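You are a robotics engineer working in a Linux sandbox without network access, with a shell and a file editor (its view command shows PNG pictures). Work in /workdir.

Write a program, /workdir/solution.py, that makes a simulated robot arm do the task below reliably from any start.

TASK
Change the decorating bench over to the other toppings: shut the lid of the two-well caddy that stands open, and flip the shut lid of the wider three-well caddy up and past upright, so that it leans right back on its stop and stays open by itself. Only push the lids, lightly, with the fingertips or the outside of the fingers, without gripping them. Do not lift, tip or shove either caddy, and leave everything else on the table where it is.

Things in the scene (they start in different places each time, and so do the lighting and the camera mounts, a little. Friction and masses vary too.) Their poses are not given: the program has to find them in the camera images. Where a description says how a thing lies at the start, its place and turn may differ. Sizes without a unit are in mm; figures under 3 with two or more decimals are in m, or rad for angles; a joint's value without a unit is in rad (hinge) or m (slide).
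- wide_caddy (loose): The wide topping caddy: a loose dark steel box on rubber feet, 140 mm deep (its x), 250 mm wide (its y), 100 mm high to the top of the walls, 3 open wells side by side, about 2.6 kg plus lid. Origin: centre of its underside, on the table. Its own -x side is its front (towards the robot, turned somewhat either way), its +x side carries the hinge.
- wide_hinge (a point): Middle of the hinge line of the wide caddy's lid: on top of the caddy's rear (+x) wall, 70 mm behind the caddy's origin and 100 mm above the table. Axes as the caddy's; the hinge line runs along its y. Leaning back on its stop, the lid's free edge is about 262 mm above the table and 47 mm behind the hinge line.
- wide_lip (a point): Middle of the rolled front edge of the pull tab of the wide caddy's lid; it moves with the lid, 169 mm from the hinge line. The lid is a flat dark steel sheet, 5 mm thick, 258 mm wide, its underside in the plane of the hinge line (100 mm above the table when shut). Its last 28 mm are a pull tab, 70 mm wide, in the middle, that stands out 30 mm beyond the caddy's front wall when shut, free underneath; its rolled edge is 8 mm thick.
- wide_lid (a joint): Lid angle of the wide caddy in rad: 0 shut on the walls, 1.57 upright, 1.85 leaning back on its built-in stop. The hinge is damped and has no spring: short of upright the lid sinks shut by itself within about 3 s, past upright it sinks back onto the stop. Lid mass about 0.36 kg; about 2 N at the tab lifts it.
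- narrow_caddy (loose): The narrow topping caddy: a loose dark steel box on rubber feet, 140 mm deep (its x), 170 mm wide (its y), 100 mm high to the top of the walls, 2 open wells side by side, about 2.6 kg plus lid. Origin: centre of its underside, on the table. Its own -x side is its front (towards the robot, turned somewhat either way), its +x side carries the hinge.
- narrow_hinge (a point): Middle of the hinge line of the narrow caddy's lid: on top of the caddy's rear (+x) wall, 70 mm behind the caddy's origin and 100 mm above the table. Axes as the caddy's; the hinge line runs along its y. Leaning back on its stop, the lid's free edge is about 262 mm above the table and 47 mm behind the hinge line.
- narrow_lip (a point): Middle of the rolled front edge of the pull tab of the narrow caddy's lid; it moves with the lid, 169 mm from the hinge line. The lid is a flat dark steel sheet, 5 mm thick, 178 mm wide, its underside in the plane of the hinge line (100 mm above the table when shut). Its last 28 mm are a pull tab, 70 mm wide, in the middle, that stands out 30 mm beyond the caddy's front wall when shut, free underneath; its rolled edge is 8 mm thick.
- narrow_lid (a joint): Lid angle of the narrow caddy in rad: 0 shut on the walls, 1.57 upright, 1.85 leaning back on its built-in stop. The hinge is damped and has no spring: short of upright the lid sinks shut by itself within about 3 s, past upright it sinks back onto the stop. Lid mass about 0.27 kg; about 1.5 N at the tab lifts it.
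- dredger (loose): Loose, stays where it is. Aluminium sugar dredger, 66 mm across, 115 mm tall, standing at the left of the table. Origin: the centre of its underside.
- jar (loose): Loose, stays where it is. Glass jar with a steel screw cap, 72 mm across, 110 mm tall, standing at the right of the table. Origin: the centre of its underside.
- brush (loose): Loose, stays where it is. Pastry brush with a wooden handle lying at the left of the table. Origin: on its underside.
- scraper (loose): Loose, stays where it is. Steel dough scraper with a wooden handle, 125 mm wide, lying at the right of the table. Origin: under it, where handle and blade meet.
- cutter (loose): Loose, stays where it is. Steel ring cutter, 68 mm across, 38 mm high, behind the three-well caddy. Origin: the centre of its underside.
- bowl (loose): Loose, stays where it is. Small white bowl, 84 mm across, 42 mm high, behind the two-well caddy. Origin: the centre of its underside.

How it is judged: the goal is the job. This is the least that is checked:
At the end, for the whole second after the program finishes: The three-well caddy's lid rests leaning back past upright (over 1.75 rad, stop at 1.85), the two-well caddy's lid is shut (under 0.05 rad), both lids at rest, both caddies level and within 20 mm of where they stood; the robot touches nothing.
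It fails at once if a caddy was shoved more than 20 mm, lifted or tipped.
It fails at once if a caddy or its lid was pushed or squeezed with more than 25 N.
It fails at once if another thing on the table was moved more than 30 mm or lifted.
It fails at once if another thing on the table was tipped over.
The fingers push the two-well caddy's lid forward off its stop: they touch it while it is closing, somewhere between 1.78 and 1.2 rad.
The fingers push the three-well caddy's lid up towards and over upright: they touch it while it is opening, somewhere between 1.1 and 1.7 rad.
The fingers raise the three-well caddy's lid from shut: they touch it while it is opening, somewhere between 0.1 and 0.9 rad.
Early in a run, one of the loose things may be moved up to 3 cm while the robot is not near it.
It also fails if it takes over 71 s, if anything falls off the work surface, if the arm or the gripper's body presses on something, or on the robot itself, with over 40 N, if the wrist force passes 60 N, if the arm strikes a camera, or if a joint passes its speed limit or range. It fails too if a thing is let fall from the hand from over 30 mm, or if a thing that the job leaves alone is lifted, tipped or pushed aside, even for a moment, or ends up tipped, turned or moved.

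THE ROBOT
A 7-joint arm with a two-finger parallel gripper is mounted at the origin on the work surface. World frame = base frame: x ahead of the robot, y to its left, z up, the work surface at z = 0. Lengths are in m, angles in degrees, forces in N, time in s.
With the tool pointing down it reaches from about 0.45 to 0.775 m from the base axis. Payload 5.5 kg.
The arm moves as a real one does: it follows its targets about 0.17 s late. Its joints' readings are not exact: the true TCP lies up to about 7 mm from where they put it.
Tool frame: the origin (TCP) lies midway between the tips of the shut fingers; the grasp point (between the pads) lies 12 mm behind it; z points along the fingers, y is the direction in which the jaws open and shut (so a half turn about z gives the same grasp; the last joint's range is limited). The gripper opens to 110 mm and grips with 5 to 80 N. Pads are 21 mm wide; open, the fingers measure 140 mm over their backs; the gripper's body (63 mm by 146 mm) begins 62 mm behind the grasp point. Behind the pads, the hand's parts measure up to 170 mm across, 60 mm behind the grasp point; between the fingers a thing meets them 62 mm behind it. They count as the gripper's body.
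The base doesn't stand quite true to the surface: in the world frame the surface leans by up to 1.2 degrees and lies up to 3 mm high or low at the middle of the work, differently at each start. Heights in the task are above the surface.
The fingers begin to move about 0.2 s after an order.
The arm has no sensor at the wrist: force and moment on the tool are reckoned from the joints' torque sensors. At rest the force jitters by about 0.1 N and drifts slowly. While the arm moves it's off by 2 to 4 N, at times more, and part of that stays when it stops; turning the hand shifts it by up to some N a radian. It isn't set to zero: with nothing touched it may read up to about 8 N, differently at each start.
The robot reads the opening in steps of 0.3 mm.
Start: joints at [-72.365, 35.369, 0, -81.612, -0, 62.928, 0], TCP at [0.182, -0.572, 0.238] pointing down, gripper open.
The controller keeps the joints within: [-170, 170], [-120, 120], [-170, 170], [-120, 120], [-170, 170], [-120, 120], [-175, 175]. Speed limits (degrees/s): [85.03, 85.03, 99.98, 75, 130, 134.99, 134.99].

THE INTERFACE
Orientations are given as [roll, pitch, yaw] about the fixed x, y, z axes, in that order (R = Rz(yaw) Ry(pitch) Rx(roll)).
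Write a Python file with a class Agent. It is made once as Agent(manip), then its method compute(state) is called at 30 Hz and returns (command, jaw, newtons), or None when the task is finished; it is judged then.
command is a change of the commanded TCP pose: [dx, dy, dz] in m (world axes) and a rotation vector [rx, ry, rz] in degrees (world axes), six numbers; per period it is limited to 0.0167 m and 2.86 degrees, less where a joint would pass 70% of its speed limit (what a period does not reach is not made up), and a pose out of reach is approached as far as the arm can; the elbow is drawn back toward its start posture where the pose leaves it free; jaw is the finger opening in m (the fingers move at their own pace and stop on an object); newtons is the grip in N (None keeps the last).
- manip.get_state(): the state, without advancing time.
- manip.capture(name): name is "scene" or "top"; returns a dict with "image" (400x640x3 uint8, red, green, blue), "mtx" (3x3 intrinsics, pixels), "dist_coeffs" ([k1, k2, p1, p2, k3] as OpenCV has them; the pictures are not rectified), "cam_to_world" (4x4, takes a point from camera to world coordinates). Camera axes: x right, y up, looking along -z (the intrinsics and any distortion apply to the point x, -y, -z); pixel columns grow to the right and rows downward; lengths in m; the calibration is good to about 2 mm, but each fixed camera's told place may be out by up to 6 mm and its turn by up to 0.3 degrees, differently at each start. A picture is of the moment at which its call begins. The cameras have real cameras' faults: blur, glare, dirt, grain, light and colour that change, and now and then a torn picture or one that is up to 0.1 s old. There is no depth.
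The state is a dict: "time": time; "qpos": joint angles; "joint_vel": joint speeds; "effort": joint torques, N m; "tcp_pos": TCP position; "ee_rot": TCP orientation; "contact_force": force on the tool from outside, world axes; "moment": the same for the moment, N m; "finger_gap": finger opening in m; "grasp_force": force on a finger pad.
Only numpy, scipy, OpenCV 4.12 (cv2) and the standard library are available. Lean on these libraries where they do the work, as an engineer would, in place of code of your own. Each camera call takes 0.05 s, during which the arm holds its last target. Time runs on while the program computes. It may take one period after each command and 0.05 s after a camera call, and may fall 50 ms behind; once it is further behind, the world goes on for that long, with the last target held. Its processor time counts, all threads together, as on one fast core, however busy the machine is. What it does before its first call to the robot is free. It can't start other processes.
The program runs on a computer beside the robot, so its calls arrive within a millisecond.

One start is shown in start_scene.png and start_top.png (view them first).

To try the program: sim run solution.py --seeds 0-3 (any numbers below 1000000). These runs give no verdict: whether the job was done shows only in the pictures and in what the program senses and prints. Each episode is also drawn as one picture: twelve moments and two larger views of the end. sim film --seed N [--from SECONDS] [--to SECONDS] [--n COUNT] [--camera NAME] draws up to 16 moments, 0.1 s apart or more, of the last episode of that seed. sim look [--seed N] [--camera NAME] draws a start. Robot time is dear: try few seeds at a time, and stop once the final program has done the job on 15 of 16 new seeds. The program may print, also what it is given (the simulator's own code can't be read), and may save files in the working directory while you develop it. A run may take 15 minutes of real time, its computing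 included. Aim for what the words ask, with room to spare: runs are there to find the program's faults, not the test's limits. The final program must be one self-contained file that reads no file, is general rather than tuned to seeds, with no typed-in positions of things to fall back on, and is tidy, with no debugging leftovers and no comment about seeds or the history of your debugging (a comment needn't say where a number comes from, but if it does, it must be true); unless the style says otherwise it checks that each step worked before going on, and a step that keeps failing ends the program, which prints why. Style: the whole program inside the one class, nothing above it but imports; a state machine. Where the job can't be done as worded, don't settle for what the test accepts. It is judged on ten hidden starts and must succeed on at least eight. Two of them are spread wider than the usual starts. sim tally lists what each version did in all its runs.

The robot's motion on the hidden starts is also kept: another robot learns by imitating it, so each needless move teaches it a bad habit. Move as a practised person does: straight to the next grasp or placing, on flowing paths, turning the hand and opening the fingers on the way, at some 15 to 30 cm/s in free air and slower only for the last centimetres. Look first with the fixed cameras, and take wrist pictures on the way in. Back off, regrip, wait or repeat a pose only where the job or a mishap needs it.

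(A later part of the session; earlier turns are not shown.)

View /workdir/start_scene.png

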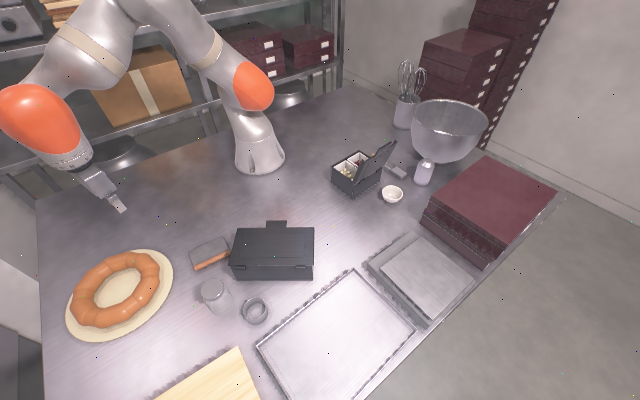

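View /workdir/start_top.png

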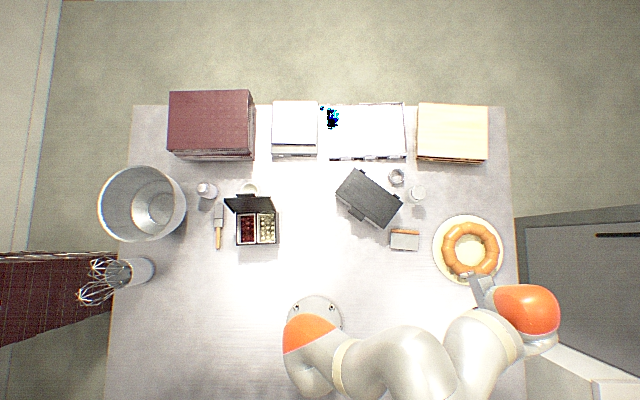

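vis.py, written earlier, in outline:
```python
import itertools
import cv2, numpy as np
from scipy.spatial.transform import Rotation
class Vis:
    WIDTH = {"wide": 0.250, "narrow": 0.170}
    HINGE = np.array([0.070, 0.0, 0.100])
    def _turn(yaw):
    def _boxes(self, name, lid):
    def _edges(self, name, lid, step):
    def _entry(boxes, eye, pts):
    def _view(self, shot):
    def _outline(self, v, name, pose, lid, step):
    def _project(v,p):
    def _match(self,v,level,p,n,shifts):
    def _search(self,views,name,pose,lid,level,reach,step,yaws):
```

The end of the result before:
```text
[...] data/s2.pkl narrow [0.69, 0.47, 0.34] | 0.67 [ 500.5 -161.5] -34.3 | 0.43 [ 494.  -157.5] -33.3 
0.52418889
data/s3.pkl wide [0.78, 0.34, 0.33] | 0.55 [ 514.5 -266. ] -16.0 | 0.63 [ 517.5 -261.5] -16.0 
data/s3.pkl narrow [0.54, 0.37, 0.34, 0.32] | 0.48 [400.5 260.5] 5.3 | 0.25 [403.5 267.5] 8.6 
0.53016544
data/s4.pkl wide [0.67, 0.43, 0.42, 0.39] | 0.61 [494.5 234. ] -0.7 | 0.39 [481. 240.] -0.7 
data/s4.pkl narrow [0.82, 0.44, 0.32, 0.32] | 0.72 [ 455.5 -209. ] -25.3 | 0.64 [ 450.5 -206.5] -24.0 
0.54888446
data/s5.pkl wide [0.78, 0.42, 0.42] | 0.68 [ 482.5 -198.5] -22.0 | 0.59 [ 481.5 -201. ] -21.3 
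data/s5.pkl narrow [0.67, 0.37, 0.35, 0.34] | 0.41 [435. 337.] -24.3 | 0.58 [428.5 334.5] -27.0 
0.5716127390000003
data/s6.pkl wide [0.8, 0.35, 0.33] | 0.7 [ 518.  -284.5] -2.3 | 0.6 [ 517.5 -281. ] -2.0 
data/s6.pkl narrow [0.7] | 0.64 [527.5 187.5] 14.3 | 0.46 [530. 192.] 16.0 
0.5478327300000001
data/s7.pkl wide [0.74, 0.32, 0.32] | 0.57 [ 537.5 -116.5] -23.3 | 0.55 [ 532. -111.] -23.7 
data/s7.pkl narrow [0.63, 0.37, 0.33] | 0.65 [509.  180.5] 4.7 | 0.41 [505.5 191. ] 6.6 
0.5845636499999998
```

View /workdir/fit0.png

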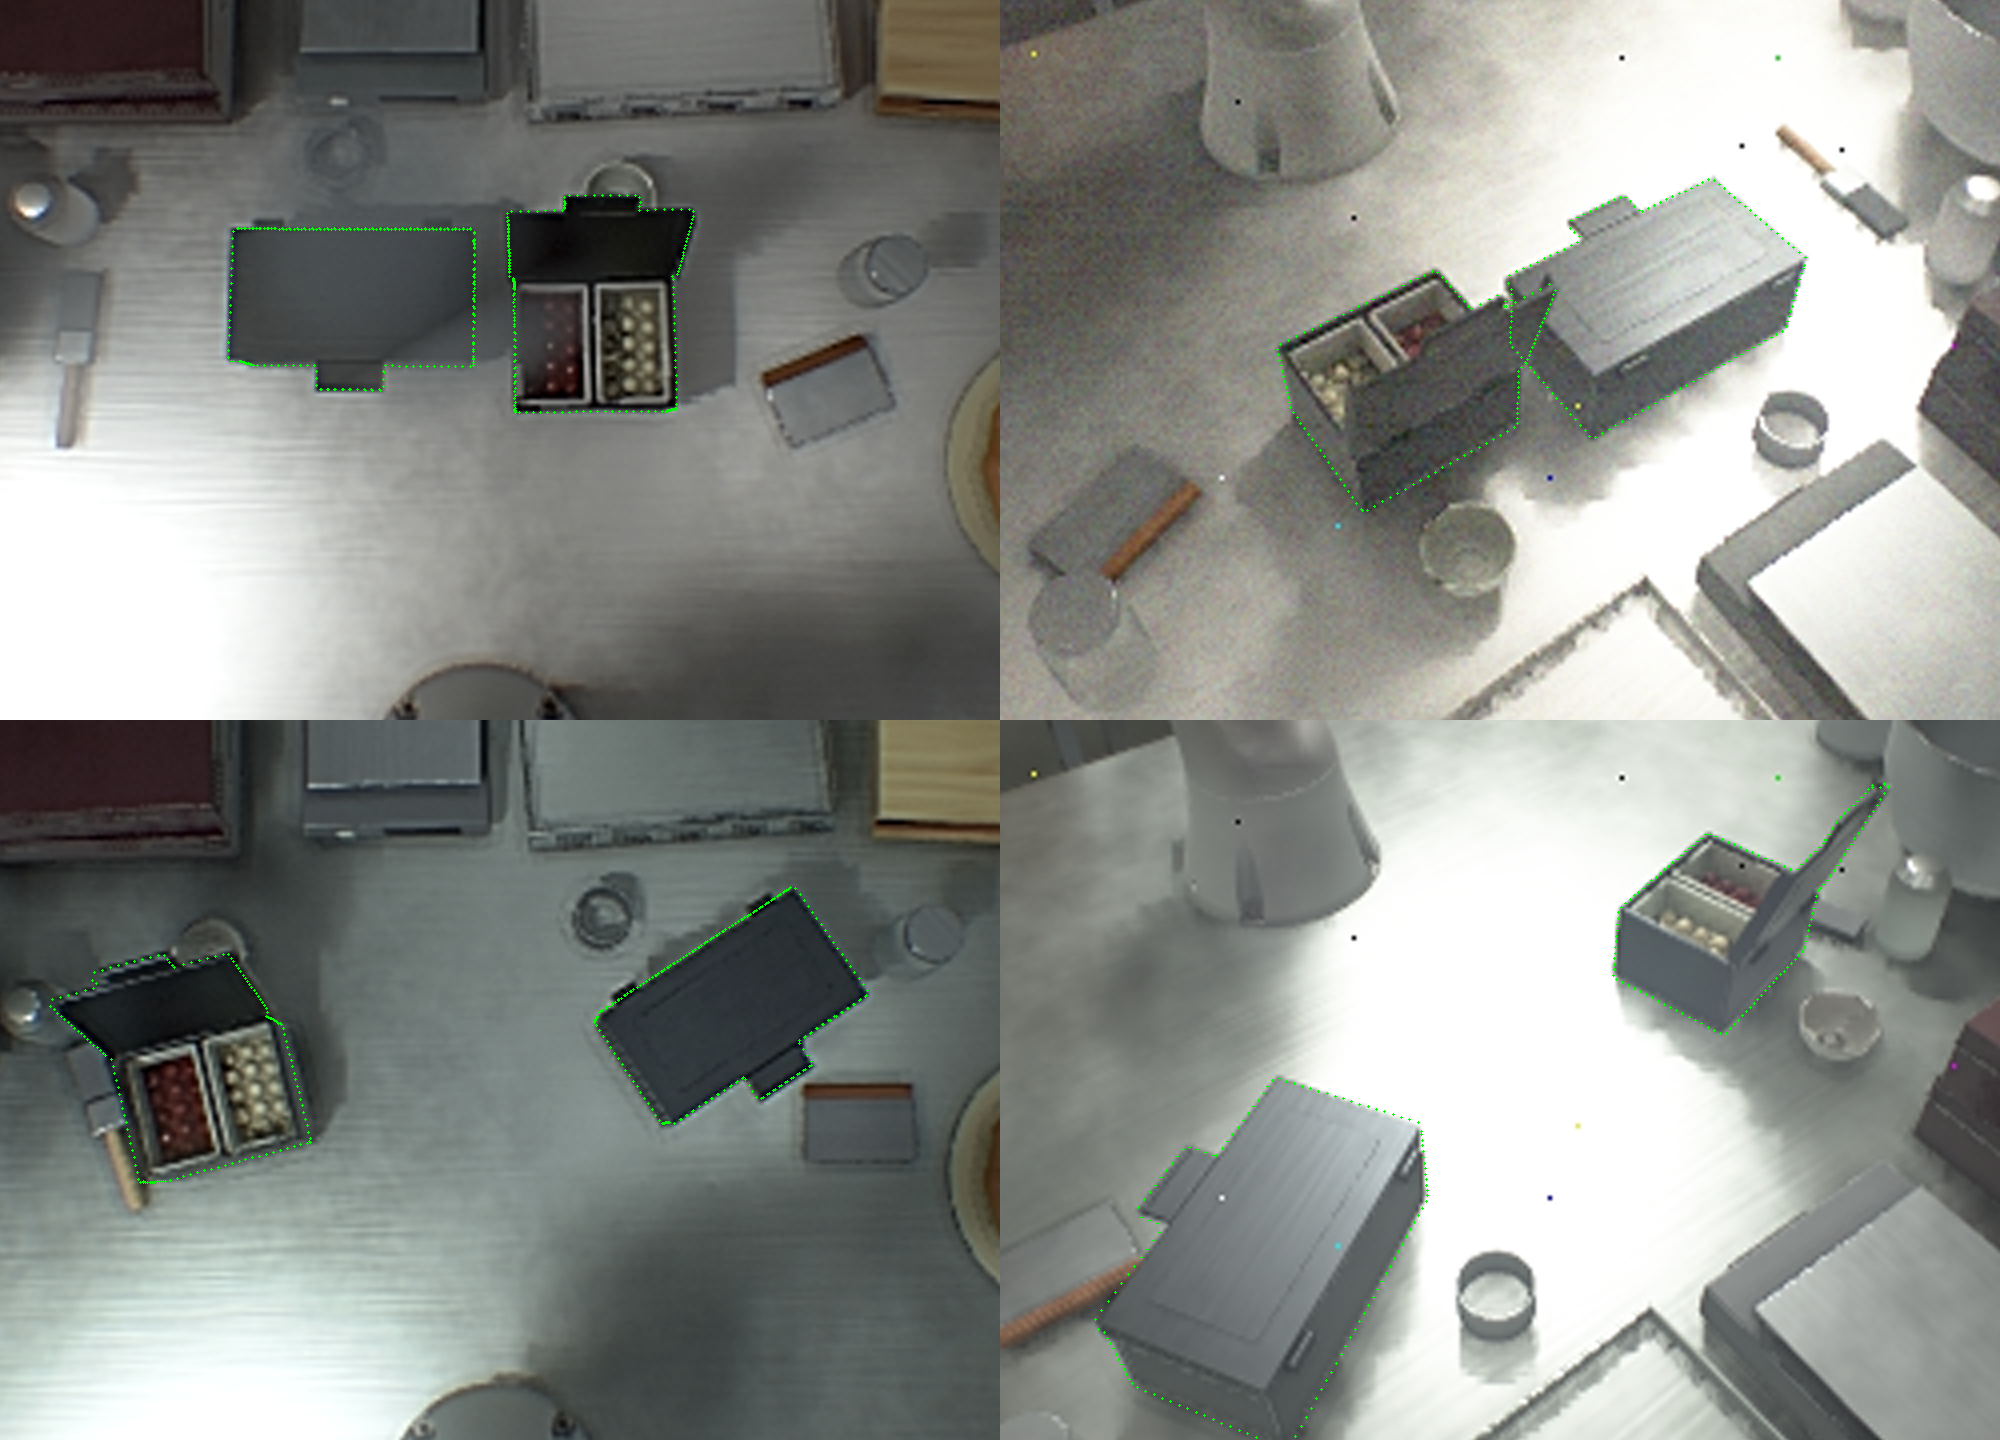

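```bash
cd /workdir; cat > g.py <<'E'
import pickle,cv2,numpy as np
t=[]
for i in (1,3,4,7):
    d=pickle.load(open(f'data/s{i}.pkl','rb'))
    t.append(np.vstack([cv2.resize(d[n][0]['image'][y:y+80,x:x+80,::-1],None,fx=6,fy=6,interpolation=cv2.INTER_CUBIC) for n,x,y in (('scene',65,145),('top',445,250),('top',272,275))]))
cv2.imwrite('g.png',np.hstack(t))
E
python3 g.py
cat > att.py <<'E'
import numpy as np, itertools
from scipy.spatial.transform import Rotation as Ro
# hand attitude in caddy frame: back direction azimuth psi from -x, tilt t, roll rho
def att(psi,t,rho): return Ro.from_euler('ZYZ',[-psi,180-t,rho],degrees=True).as_matrix()
def cloud(h,z0,z1,n=9):
    return np.array(list(itertools.product((-h[0],h[0]),np.linspace(-h[1],h[1],n),np.linspace(z0,z1,n))))
F=cloud((.0105,.015),0,.074,21);B=cloud((.0315,.073),.074,.15,21)
def sd(p,c,h):
    q=np.abs(p-c)-h; return (np.linalg.norm(np.maximum(q,0),axis=1)+np.minimum(q.max(1),0)).min()
for t in (30,45,55,65,75):
  for psi in (0,30,50,60,70,80):
    out=[]
    for rho in (0,30,60,90,120,150):
        R=att(psi,t,rho); f=F@R.T; b=B@R.T
        tip=np.array([0,0,.085]); m=f[:,2]<.02
        tip[0]=-.07-.012-f[m,0].max()
        c=min(sd(b+tip,[0,0,.05],[.073,.129,.055]),sd(b+tip,[-.085,0,.102],[.017,.035,.004]))
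        out.append(int(c*1000))
    w=tip-.283*R[:,2]
    print(t,psi,out,[round(np.linalg.norm(w+[r,0,-.36]),3) for r in (.47,.52,.58)])
E
python3 att.py
```

View /workdir/g.png

```text
30 0 [-20, -41, -51, -48, -51, -41] [np.float64(0.197), np.float64(0.247), np.float64(0.307)]
30 30 [-37, -49, -48, -49, -42, -21] [np.float64(0.236), np.float64(0.284), np.float64(0.342)]
30 50 [-41, -50, -49, -45, -28, -24] [np.float64(0.282), np.float64(0.328), np.float64(0.385)]
30 60 [-41, -47, -49, -40, -18, -26] [np.float64(0.309), np.float64(0.355), np.float64(0.412)]
30 70 [-41, -41, -47, -32, -15, -26] [np.float64(0.338), np.float64(0.384), np.float64(0.441)]
30 80 [-41, -31, -43, -22, -17, -26] [np.float64(0.368), np.float64(0.414), np.float64(0.471)]
45 0 [-32, -53, -54, -54, -54, -53] [np.float64(0.145), np.float64(0.189), np.float64(0.246)]
45 30 [-44, -54, -54, -54, -51, -33] [np.float64(0.202), np.float64(0.244), np.float64(0.297)]
45 50 [-50, -54, -54, -49, -34, -31] [np.float64(0.271), np.float64(0.312), np.float64(0.364)]
45 60 [-51, -48, -53, -38, -25, -33] [np.float64(0.31), np.float64(0.351), np.float64(0.402)]
45 70 [-52, -44, -51, -29, -19, -35] [np.float64(0.349), np.float64(0.391), np.float64(0.443)]
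45 80 [-51, -44, -44, -20, -21, -36] [np.float64(0.388), np.float64(0.431), np.float64(0.484)]
55 0 [-43, -54, -54, -54, -54, -54] [np.float64(0.142), np.float64(0.177), np.float64(0.226)]
55 30 [-53, -54, -54, -54, -54, -43] [np.float64(0.204), np.float64(0.238), np.float64(0.285)]
55 50 [-54, -47, -54, -47, -38, -36] [np.float64(0.28), np.float64(0.316), np.float64(0.363)]
55 60 [-54, -49, -53, -36, -30, -40] [np.float64(0.322), np.float64(0.359), np.float64(0.407)]
55 70 [-54, -51, -46, -27, -23, -40] [np.float64(0.365), np.float64(0.404), np.float64(0.453)]
55 80 [-47, -52, -39, -19, -24, -42] [np.float64(0.408), np.float64(0.448), np.float64(0.499)]
65 0 [-54, -54, -54, -54, -54, -54] [np.float64(0.166), np.float64(0.189), np.float64(0.228)]
65 30 [-54, -51, -54, -54, -54, -54] [np.float64(0.224), np.float64(0.25), np.float64(0.29)]
65 50 [-54, -54, -54, -46, -43, -45] [np.float64(0.3), np.float64(0.331), np.float64(0.372)]
65 60 [-48, -54, -46, -35, -35, -45] [np.float64(0.343), np.float64(0.376), np.float64(0.419)]
65 70 [-40, -54, -39, -26, -29, -47] [np.float64(0.387), np.float64(0.422), np.float64(0.468)]
65 80 [-35, -52, -32, -19, -27, -50] [np.float64(0.432), np.float64(0.469), np.float64(0.517)]
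75 0 [-28, -54, -54, -53, -54, -54] [np.float64(0.205), np.float64(0.22), np.float64(0.251)]
75 30 [-32, -54, -54, -53, -54, -54] [np.float64(0.256), np.float64(0.276), np.float64(0.309)]
75 50 [-36, -54, -47, -45, -48, -54] [np.float64(0.328), np.float64(0.354), np.float64(0.391)]
75 60 [-38, -52, -38, -34, -40, -54] [np.float64(0.37), np.float64(0.399), np.float64(0.439)]
75 70 [-40, -47, -32, -26, -36, -54] [np.float64(0.413), np.float64(0.445), np.float64(0.488)]
75 80 [-40, -42, -26, -18, -32, -52] [np.float64(0.458), np.float64(0.493), np.float64(0.538)]
```

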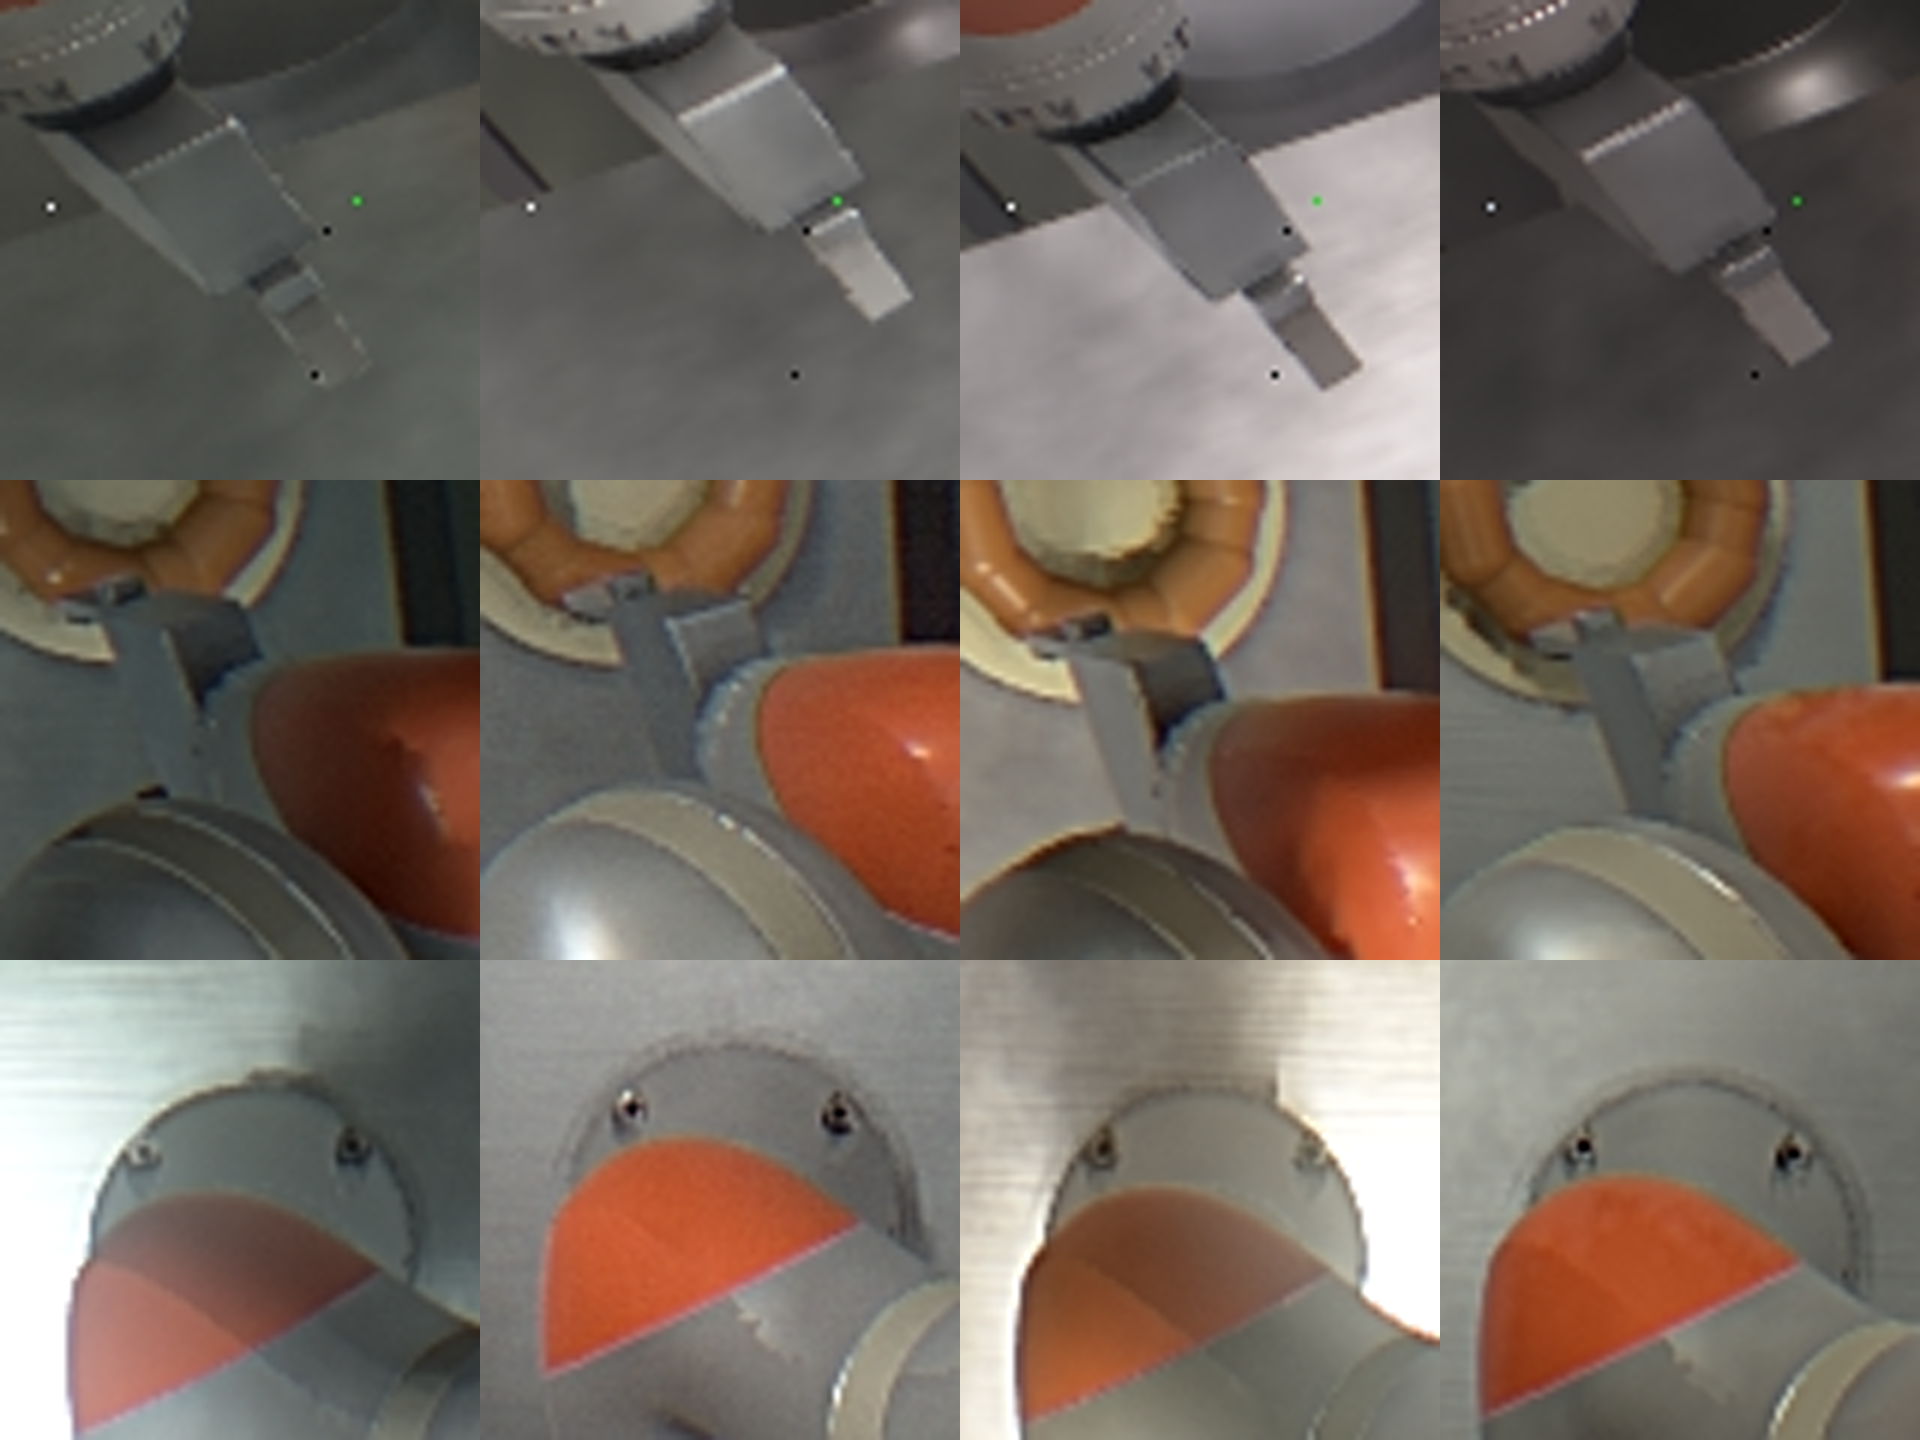

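```bash
cd /workdir; sed -i 's/np.linspace(z0,z1,n))))/-np.linspace(z0,z1,n))))/; s/(0,30,50,60,70,80)/(50,60,70,75,80,90)/; s/(30,45,55,65,75)/(20,30,45,55,65,75)/; s/(0,30,60,90,120,150)/range(0,180,15)/; s/round(np.linalg.norm(w+\[r,0,-.36\]),3)/round(float(np.linalg.norm(w+[r,0,-.36])),3)/' att.py; python3 att.py
python3 -c "
import numpy as np
for x,y,a in [(523,133,-.7),(526,-258,32),(493,265,-4),(514,-266,-16),(494,234,-1),(482,-198,-22),(518,-284,-2),(537,-116,-23),(530,-230,-34)]: print(int(np.hypot(x,y)), round(np.degrees(np.arctan2(y,x))), a, round(a-np.degrees(np.arctan2(y,x))))"
```

```text
20 50 [39, 44, 44, 44, 44, 45, 45, 47, 37, 39, 46, 40] [0.318, 0.367, 0.425]
20 60 [38, 43, 43, 43, 44, 44, 45, 35, 33, 39, 38, 33] [0.333, 0.381, 0.44]
20 70 [38, 42, 43, 43, 43, 44, 35, 28, 33, 38, 29, 32] [0.349, 0.397, 0.456]
20 75 [38, 41, 42, 43, 43, 41, 29, 28, 33, 32, 27, 32] [0.357, 0.406, 0.464]
20 80 [38, 41, 42, 43, 42, 36, 25, 28, 33, 27, 27, 32] [0.366, 0.414, 0.473]
20 90 [38, 40, 41, 41, 37, 25, 24, 28, 27, 24, 27, 32] [0.383, 0.432, 0.491]
30 50 [30, 37, 41, 41, 42, 42, 42, 43, 29, 29, 39, 35] [0.302, 0.349, 0.406]
30 60 [28, 35, 39, 40, 41, 41, 40, 27, 20, 29, 32, 23] [0.325, 0.372, 0.429]
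30 70 [28, 33, 37, 40, 40, 37, 27, 13, 20, 29, 18, 19] [0.349, 0.396, 0.453]
30 75 [28, 32, 36, 38, 37, 32, 19, 12, 20, 24, 13, 19] [0.362, 0.408, 0.465]
30 80 [28, 32, 35, 36, 34, 27, 11, 12, 20, 16, 12, 19] [0.374, 0.42, 0.477]
30 90 [28, 31, 32, 31, 26, 12, 7, 12, 17, 7, 12, 19] [0.398, 0.445, 0.502]
45 50 [20, 24, 32, 39, 40, 40, 40, 39, 24, 16, 25, 33] [0.297, 0.339, 0.392]
45 60 [10, 21, 28, 34, 38, 38, 34, 23, 8, 11, 25, 15] [0.33, 0.372, 0.425]
45 70 [10, 18, 24, 29, 30, 28, 20, 5, -1, 11, 15, -2] [0.363, 0.406, 0.459]
45 75 [10, 17, 22, 26, 26, 22, 13, -2, -1, 11, 6, -2] [0.38, 0.423, 0.476]
45 80 [10, 16, 20, 23, 22, 16, 4, -10, -1, 11, -2, -2] [0.396, 0.439, 0.493]
45 90 [10, 14, 16, 16, 12, 2, -11, -11, -1, -2, -12, -2] [0.428, 0.472, 0.526]
55 50 [19, 14, 25, 35, 40, 39, 39, 37, 26, 14, 15, 31] [0.307, 0.345, 0.394]
55 60 [1, 10, 20, 28, 33, 34, 31, 22, 9, -1, 14, 16] [0.344, 0.382, 0.432]
55 70 [-3, 6, 15, 21, 24, 23, 17, 6, -6, -1, 14, -1] [0.381, 0.42, 0.47]
55 75 [-3, 5, 12, 18, 19, 17, 10, -1, -14, -1, 6, -10] [0.399, 0.439, 0.49]
55 80 [-3, 4, 10, 14, 14, 11, 3, -10, -16, -1, -2, -17] [0.417, 0.458, 0.508]
55 90 [-3, 2, 6, 6, 4, -1, -11, -26, -16, -2, -20, -17] [0.452, 0.493, 0.546]
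65 50 [19, 7, 18, 30, 37, 40, 39, 37, 26, 16, 9, 22] [0.326, 0.36, 0.405]
65 60 [1, 0, 11, 21, 28, 31, 29, 22, 10, 0, 2, 15] [0.364, 0.4, 0.446]
65 70 [-16, -4, 6, 13, 18, 19, 16, 6, -6, -15, 2, -2] [0.403, 0.44, 0.487]
65 75 [-17, -4, 3, 9, 13, 13, 9, -2, -14, -15, 2, -11] [0.422, 0.459, 0.507]
65 80 [-17, -6, 0, 5, 8, 7, 2, -10, -22, -15, -3, -19] [0.441, 0.479, 0.527]
65 90 [-17, -9, -3, 0, -1, -3, -11, -26, -31, -15, -20, -33] [0.477, 0.517, 0.567]
75 50 [17, 8, 10, 24, 34, 39, 40, 36, 25, 16, 10, 12] [0.352, 0.382, 0.424]
75 60 [0, -7, 2, 15, 23, 28, 28, 20, 9, 0, -6, 10] [0.39, 0.422, 0.465]
75 70 [-17, -13, -2, 5, 12, 15, 15, 4, -7, -16, -9, -4] [0.429, 0.463, 0.507]
75 75 [-25, -15, -6, 2, 7, 9, 8, -3, -15, -24, -9, -12] [0.448, 0.483, 0.528]
75 80 [-31, -17, -6, -2, 2, 3, 1, -11, -23, -29, -9, -20] [0.467, 0.503, 0.549]
75 90 [-31, -19, -13, -7, -5, -7, -11, -26, -38, -29, -20, -36] [0.503, 0.541, 0.589]
539 14 -0.7 -15
585 -26 32 58
559 28 -4 -32
578 -27 -16 11
546 25 -1 -26
521 -22 -22 0
590 -29 -2 27
549 -12 -23 -11
577 -23 -34 -11
```

View /workdir/fit2.png

```bash
cd /workdir; cat > att.py <<'E'
import numpy as np, itertools
from scipy.spatial.transform import Rotation as Ro
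from vis import Vis
V=Vis()
def att(psi,t,tw):
    psi,t=np.radians([psi,t]); z=np.array([np.sin(t)*np.cos(psi),-np.sin(t)*np.sin(psi),-np.cos(t)])
    y=np.cross([1,0,0],z); y/=np.linalg.norm(y)
    return np.c_[np.cross(y,z),y,z]@Ro.from_euler('z',tw,degrees=True).as_matrix()
def cloud(h,z0,z1,n=9):
    return np.array(list(itertools.product(np.linspace(-h[0],h[0],5),np.linspace(-h[1],h[1],n),-np.linspace(z0,z1,n))))
F=cloud((.0105,.015),0,.074,31);B=cloud((.0315,.073),.074,.15,21)
def sd(p,bx):
    return min((lambda q:(np.linalg.norm(np.maximum(q,0),axis=1)+np.minimum(q.max(1),0)).min())(np.abs((p-c)@R)-h) for c,R,h in bx)
for t in (40,45,50):
  for psi in (0,30,50,60,70,80,90):
    out=[]
    for tw in (-10,0,10,20,30,40):
        R=att(psi,t,tw); H=R@[-.0105,-.015,0]
        tip=np.array([-.085,.022,.068])-H
        b=B@R.T+tip
        out.append((int(1e3*sd(b,V._boxes('wide',0.))),int(1e3*sd(F@R.T+tip,V._boxes('wide',0.)[2:])),int(1e3*b[:,2].min())))
    w=tip-.283*R[:,2]
    print(t,psi,out,[round(float(np.linalg.norm(w+[r,0,-.36])),3) for r in (.48,.52,.56)])
E
python3 att.py
```

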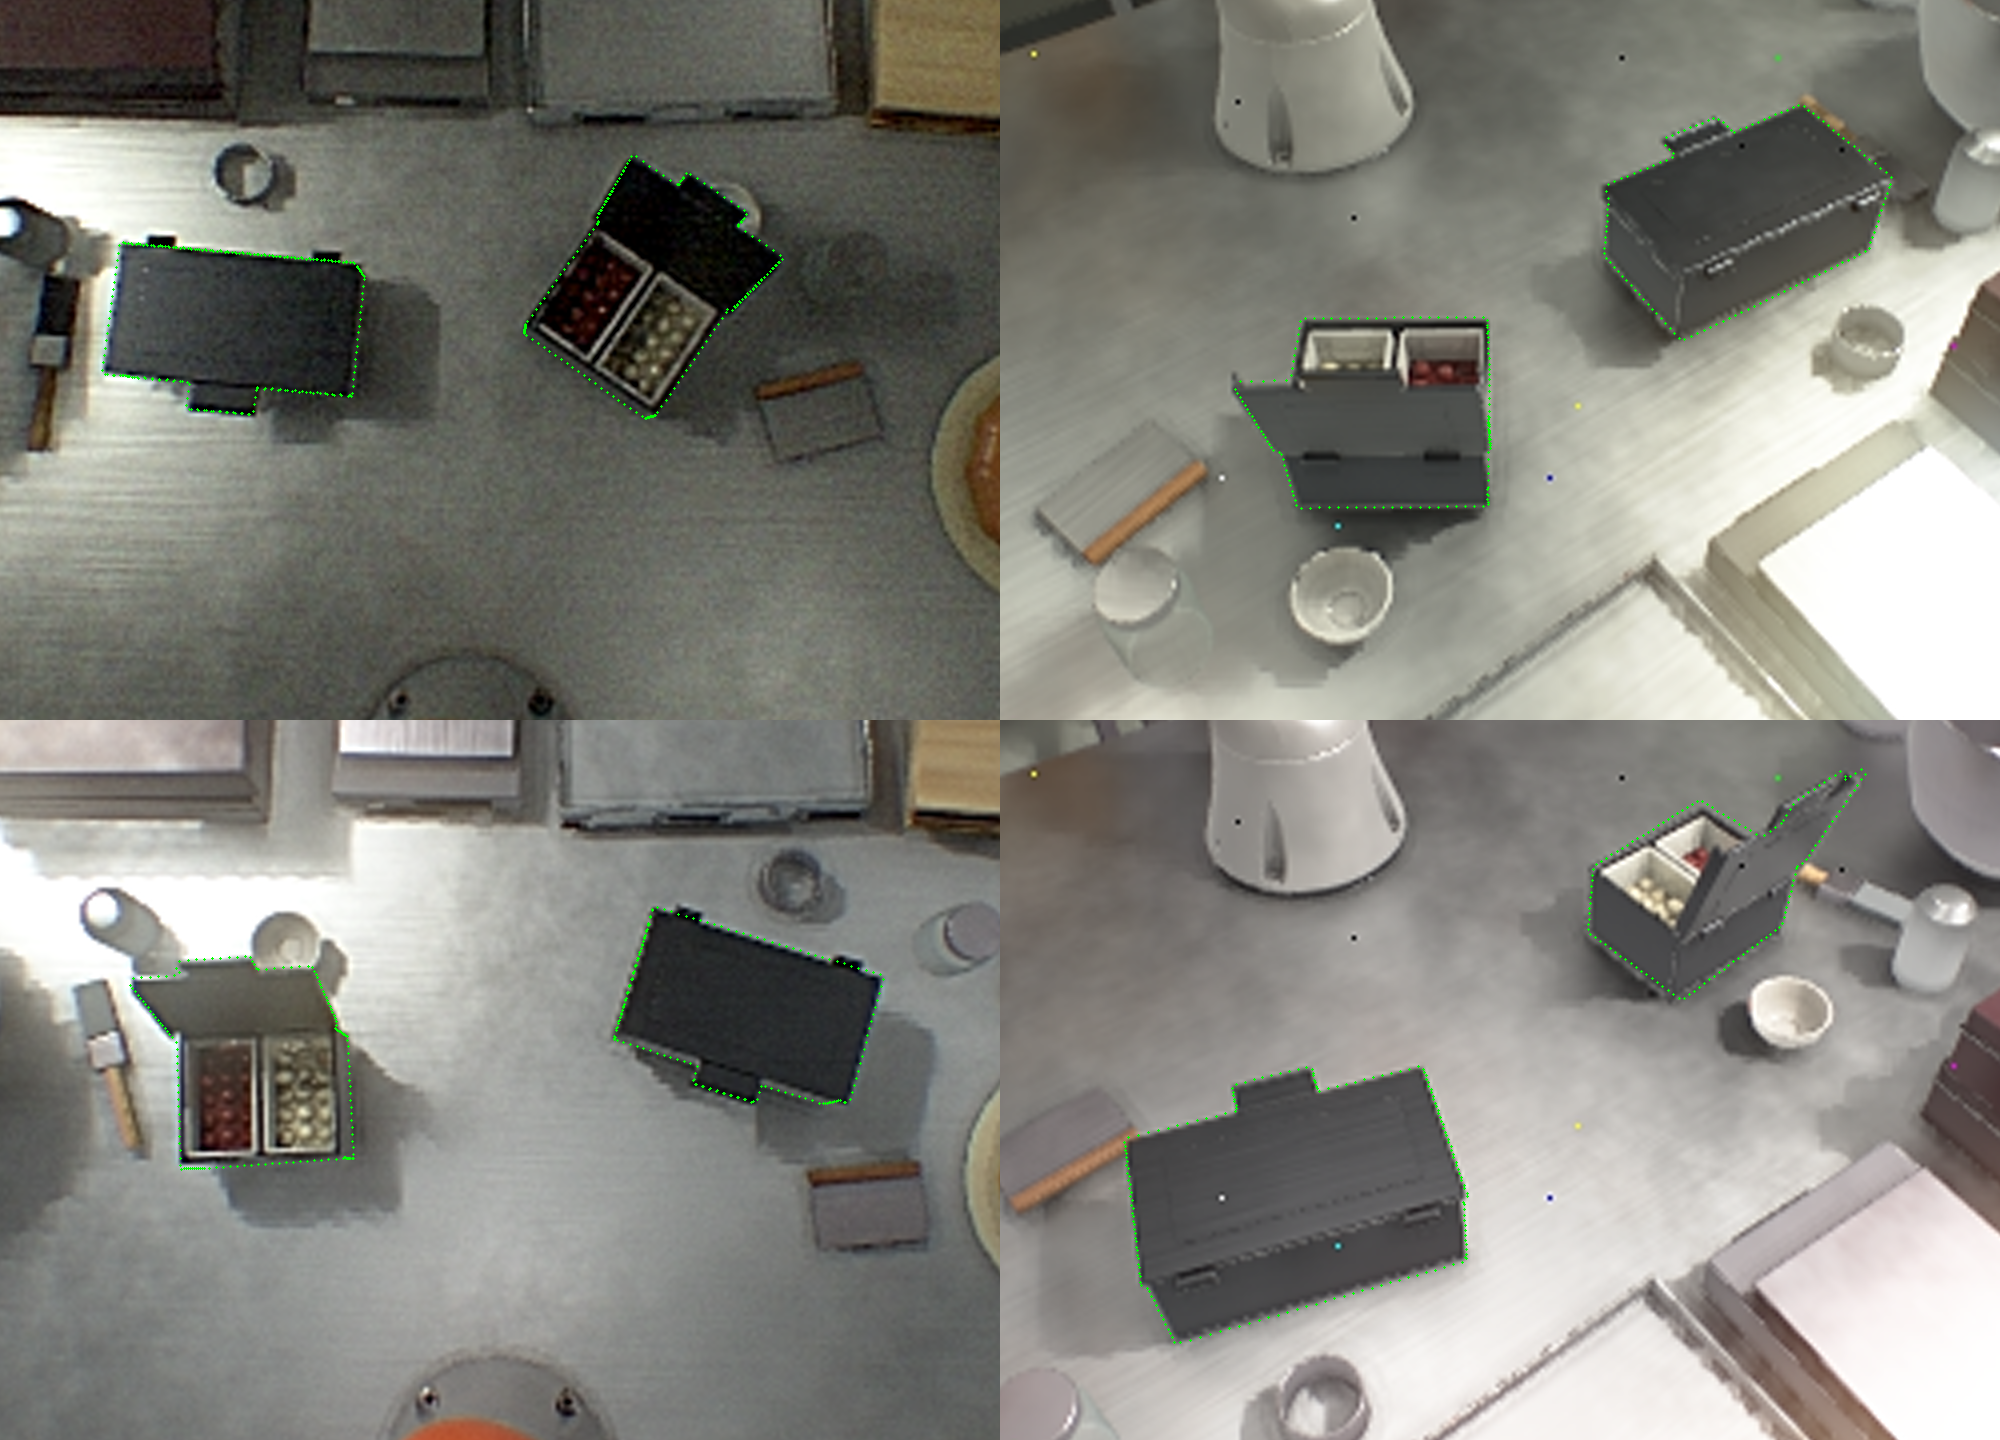

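```text
40 0 [(34, 7, 88), (34, 7, 97), (34, 4, 91), (34, 2, 86), (34, 0, 82), (34, -1, 80)] [0.23, 0.268, 0.306]
40 30 [(31, 4, 64), (31, 4, 69), (24, 4, 74), (19, 4, 82), (20, 4, 90), (20, 3, 95)] [0.284, 0.318, 0.354]
40 50 [(29, 6, 62), (23, 6, 62), (11, 6, 64), (0, 6, 68), (1, 6, 74), (2, 6, 82)] [0.342, 0.375, 0.41]
40 60 [(21, 7, 63), (15, 8, 62), (6, 8, 62), (-2, 8, 65), (-2, 8, 69), (-2, 8, 75)] [0.372, 0.406, 0.44]
40 70 [(13, 7, 65), (7, 9, 62), (0, 9, 62), (-3, 9, 62), (-4, 9, 65), (-3, 9, 70)] [0.403, 0.437, 0.471]
40 80 [(4, 7, 67), (0, 10, 65), (-7, 10, 62), (-6, 10, 62), (-6, 10, 63), (-8, 10, 66)] [0.433, 0.467, 0.502]
40 90 [(-1, 7, 66), (-6, 10, 68), (-10, 10, 64), (-10, 10, 62), (-10, 10, 62), (-11, 10, 64)] [0.461, 0.496, 0.531]
45 0 [(35, 10, 80), (36, 10, 90), (35, 7, 83), (35, 5, 78), (35, 2, 74), (35, 0, 71)] [0.22, 0.256, 0.293]
45 30 [(32, 7, 53), (32, 7, 57), (29, 7, 64), (19, 7, 71), (20, 7, 81), (20, 7, 90)] [0.281, 0.313, 0.348]
45 50 [(31, 8, 51), (26, 8, 51), (17, 8, 53), (5, 8, 57), (0, 8, 63), (0, 8, 71)] [0.344, 0.376, 0.409]
45 60 [(22, 9, 53), (18, 10, 51), (10, 10, 51), (0, 10, 54), (-2, 10, 58), (-2, 10, 65)] [0.377, 0.41, 0.443]
45 70 [(13, 10, 55), (9, 12, 52), (1, 12, 51), (-6, 12, 52), (-6, 12, 55), (-6, 12, 59)] [0.41, 0.443, 0.477]
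45 80 [(4, 10, 57), (0, 12, 54), (-6, 12, 52), (-9, 12, 51), (-9, 12, 52), (-9, 12, 56)] [0.442, 0.476, 0.51]
45 90 [(-2, 10, 56), (-6, 13, 58), (-12, 13, 53), (-13, 13, 51), (-13, 13, 51), (-14, 13, 53)] [0.473, 0.507, 0.542]
50 0 [(36, 13, 72), (37, 13, 83), (36, 10, 76), (36, 8, 70), (36, 5, 65), (36, 2, 62)] [0.214, 0.248, 0.284]
50 30 [(34, 10, 42), (34, 10, 46), (34, 10, 52), (24, 10, 60), (19, 10, 70), (19, 10, 81)] [0.281, 0.312, 0.345]
50 50 [(33, 11, 41), (30, 11, 40), (22, 11, 42), (12, 11, 46), (0, 11, 52), (0, 11, 60)] [0.349, 0.379, 0.411]
50 60 [(23, 12, 43), (20, 13, 41), (12, 13, 41), (2, 13, 43), (-3, 13, 47), (-3, 13, 54)] [0.384, 0.415, 0.447]
50 70 [(13, 13, 46), (11, 14, 42), (3, 14, 40), (-4, 14, 41), (-8, 14, 44), (-9, 14, 49)] [0.419, 0.451, 0.484]
50 80 [(3, 13, 47), (1, 15, 44), (-5, 15, 41), (-12, 15, 40), (-11, 15, 42), (-12, 15, 45)] [0.453, 0.486, 0.519]
50 90 [(-2, 12, 46), (-6, 15, 48), (-14, 15, 43), (-16, 15, 41), (-16, 15, 41), (-17, 15, 43)] [0.485, 0.518, 0.553]
```

```bash
cd /workdir; sed -i 's/(-10,0,10,20,30,40)/(0,-10,-20,-30,-40,-50)/; s/for t in (40,45,50)/for t in (30,35,40,45)/; s/tip=np.array(\[-.085,.022,.068\])-H/tip=np.array([-.085,.035*np.sin(np.radians(psi)),.098])-H; d=.026*R[:,2]+.014*att(psi,t,0)[:,1]*np.sin(np.radians(psi)); tip[1:]+=d[1:]/' att.py; python3 att.py
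```

```text
30 0 [(39, -1, 118), (39, -1, 111), (39, -1, 104), (39, -1, 99), (39, -1, 95), (39, -1, 92)] [0.243, 0.282, 0.321]
30 30 [(30, -2, 95), (34, -2, 92), (34, -2, 89), (34, -2, 88), (34, -2, 89), (34, -2, 91)] [0.275, 0.313, 0.351]
30 50 [(16, 3, 87), (27, 2, 86), (32, 2, 87), (35, 1, 89), (35, 0, 90), (35, 0, 89)] [0.32, 0.357, 0.394]
30 60 [(10, 8, 85), (20, 6, 85), (26, 5, 88), (29, 3, 89), (30, 1, 88), (30, 0, 89)] [0.346, 0.382, 0.418]
30 70 [(3, 12, 85), (13, 9, 86), (19, 7, 88), (23, 4, 88), (24, 2, 88), (25, 0, 90)] [0.371, 0.407, 0.443]
30 80 [(0, 14, 86), (6, 11, 88), (13, 8, 87), (17, 5, 87), (19, 1, 89), (20, 0, 92)] [0.396, 0.432, 0.468]
30 90 [(-1, 14, 88), (0, 11, 87), (8, 8, 87), (12, 4, 89), (15, 1, 92), (17, 0, 96)] [0.419, 0.455, 0.492]
35 0 [(40, 0, 113), (40, 0, 104), (40, 0, 97), (40, 0, 91), (40, 0, 86), (40, 0, 83)] [0.226, 0.265, 0.304]
35 30 [(32, -1, 86), (34, -1, 82), (34, -1, 79), (34, -1, 79), (34, -1, 80), (34, -1, 82)] [0.265, 0.301, 0.339]
35 50 [(19, 4, 77), (28, 3, 76), (33, 2, 77), (35, 1, 80), (35, 1, 80), (35, 0, 80)] [0.317, 0.352, 0.388]
35 60 [(13, 8, 75), (21, 7, 75), (25, 5, 78), (28, 3, 79), (29, 2, 79), (28, 0, 80)] [0.346, 0.381, 0.417]
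35 70 [(5, 12, 74), (13, 10, 77), (18, 7, 78), (21, 5, 78), (22, 2, 78), (22, 0, 81)] [0.375, 0.41, 0.445]
35 80 [(-1, 14, 76), (5, 11, 78), (11, 8, 77), (14, 5, 78), (16, 2, 80), (17, 0, 83)] [0.402, 0.438, 0.473]
35 90 [(-2, 14, 78), (-1, 11, 77), (4, 8, 77), (8, 4, 79), (11, 1, 82), (12, 0, 87)] [0.429, 0.464, 0.5]
40 0 [(42, 0, 107), (42, 0, 98), (42, 0, 90), (42, 0, 83), (42, 0, 77), (42, 0, 74)] [0.213, 0.251, 0.29]
40 30 [(35, 0, 76), (35, 0, 72), (35, 0, 69), (35, 0, 69), (35, 0, 70), (35, 0, 74)] [0.258, 0.293, 0.329]
40 50 [(23, 4, 66), (30, 4, 66), (34, 3, 67), (35, 2, 71), (35, 1, 71), (35, 0, 70)] [0.316, 0.35, 0.385]
40 60 [(15, 9, 64), (22, 8, 66), (26, 6, 69), (27, 4, 69), (27, 2, 69), (27, 1, 70)] [0.348, 0.382, 0.416]
40 70 [(7, 12, 64), (13, 10, 67), (17, 8, 69), (19, 5, 68), (20, 3, 69), (20, 1, 72)] [0.38, 0.413, 0.448]
40 80 [(0, 14, 66), (5, 11, 68), (9, 9, 67), (11, 5, 68), (13, 2, 70), (13, 0, 75)] [0.41, 0.444, 0.479]
40 90 [(-6, 14, 69), (-2, 11, 67), (2, 8, 68), (5, 4, 70), (7, 1, 73), (8, 0, 79)] [0.439, 0.474, 0.509]
45 0 [(43, 2, 102), (43, 2, 91), (43, 2, 82), (43, 2, 75), (43, 2, 69), (43, 2, 65)] [0.204, 0.241, 0.278]
45 30 [(36, 2, 66), (36, 2, 62), (36, 2, 60), (36, 2, 60), (36, 2, 62), (36, 2, 66)] [0.253, 0.287, 0.322]
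45 50 [(26, 5, 56), (32, 5, 56), (35, 4, 58), (35, 3, 62), (35, 2, 61), (34, 2, 61)] [0.317, 0.35, 0.383]
45 60 [(18, 9, 55), (23, 8, 56), (26, 7, 60), (27, 5, 60), (26, 3, 60), (25, 1, 62)] [0.352, 0.384, 0.418]
45 70 [(9, 12, 55), (13, 10, 58), (16, 8, 59), (18, 6, 59), (18, 3, 60), (17, 1, 63)] [0.386, 0.419, 0.452]
45 80 [(0, 14, 56), (4, 11, 59), (7, 9, 58), (9, 6, 59), (10, 2, 61), (10, 0, 66)] [0.419, 0.452, 0.486]
45 90 [(-6, 15, 59), (-1, 11, 58), (0, 8, 58), (1, 4, 60), (3, 1, 64), (4, 0, 70)] [0.45, 0.484, 0.518]
```

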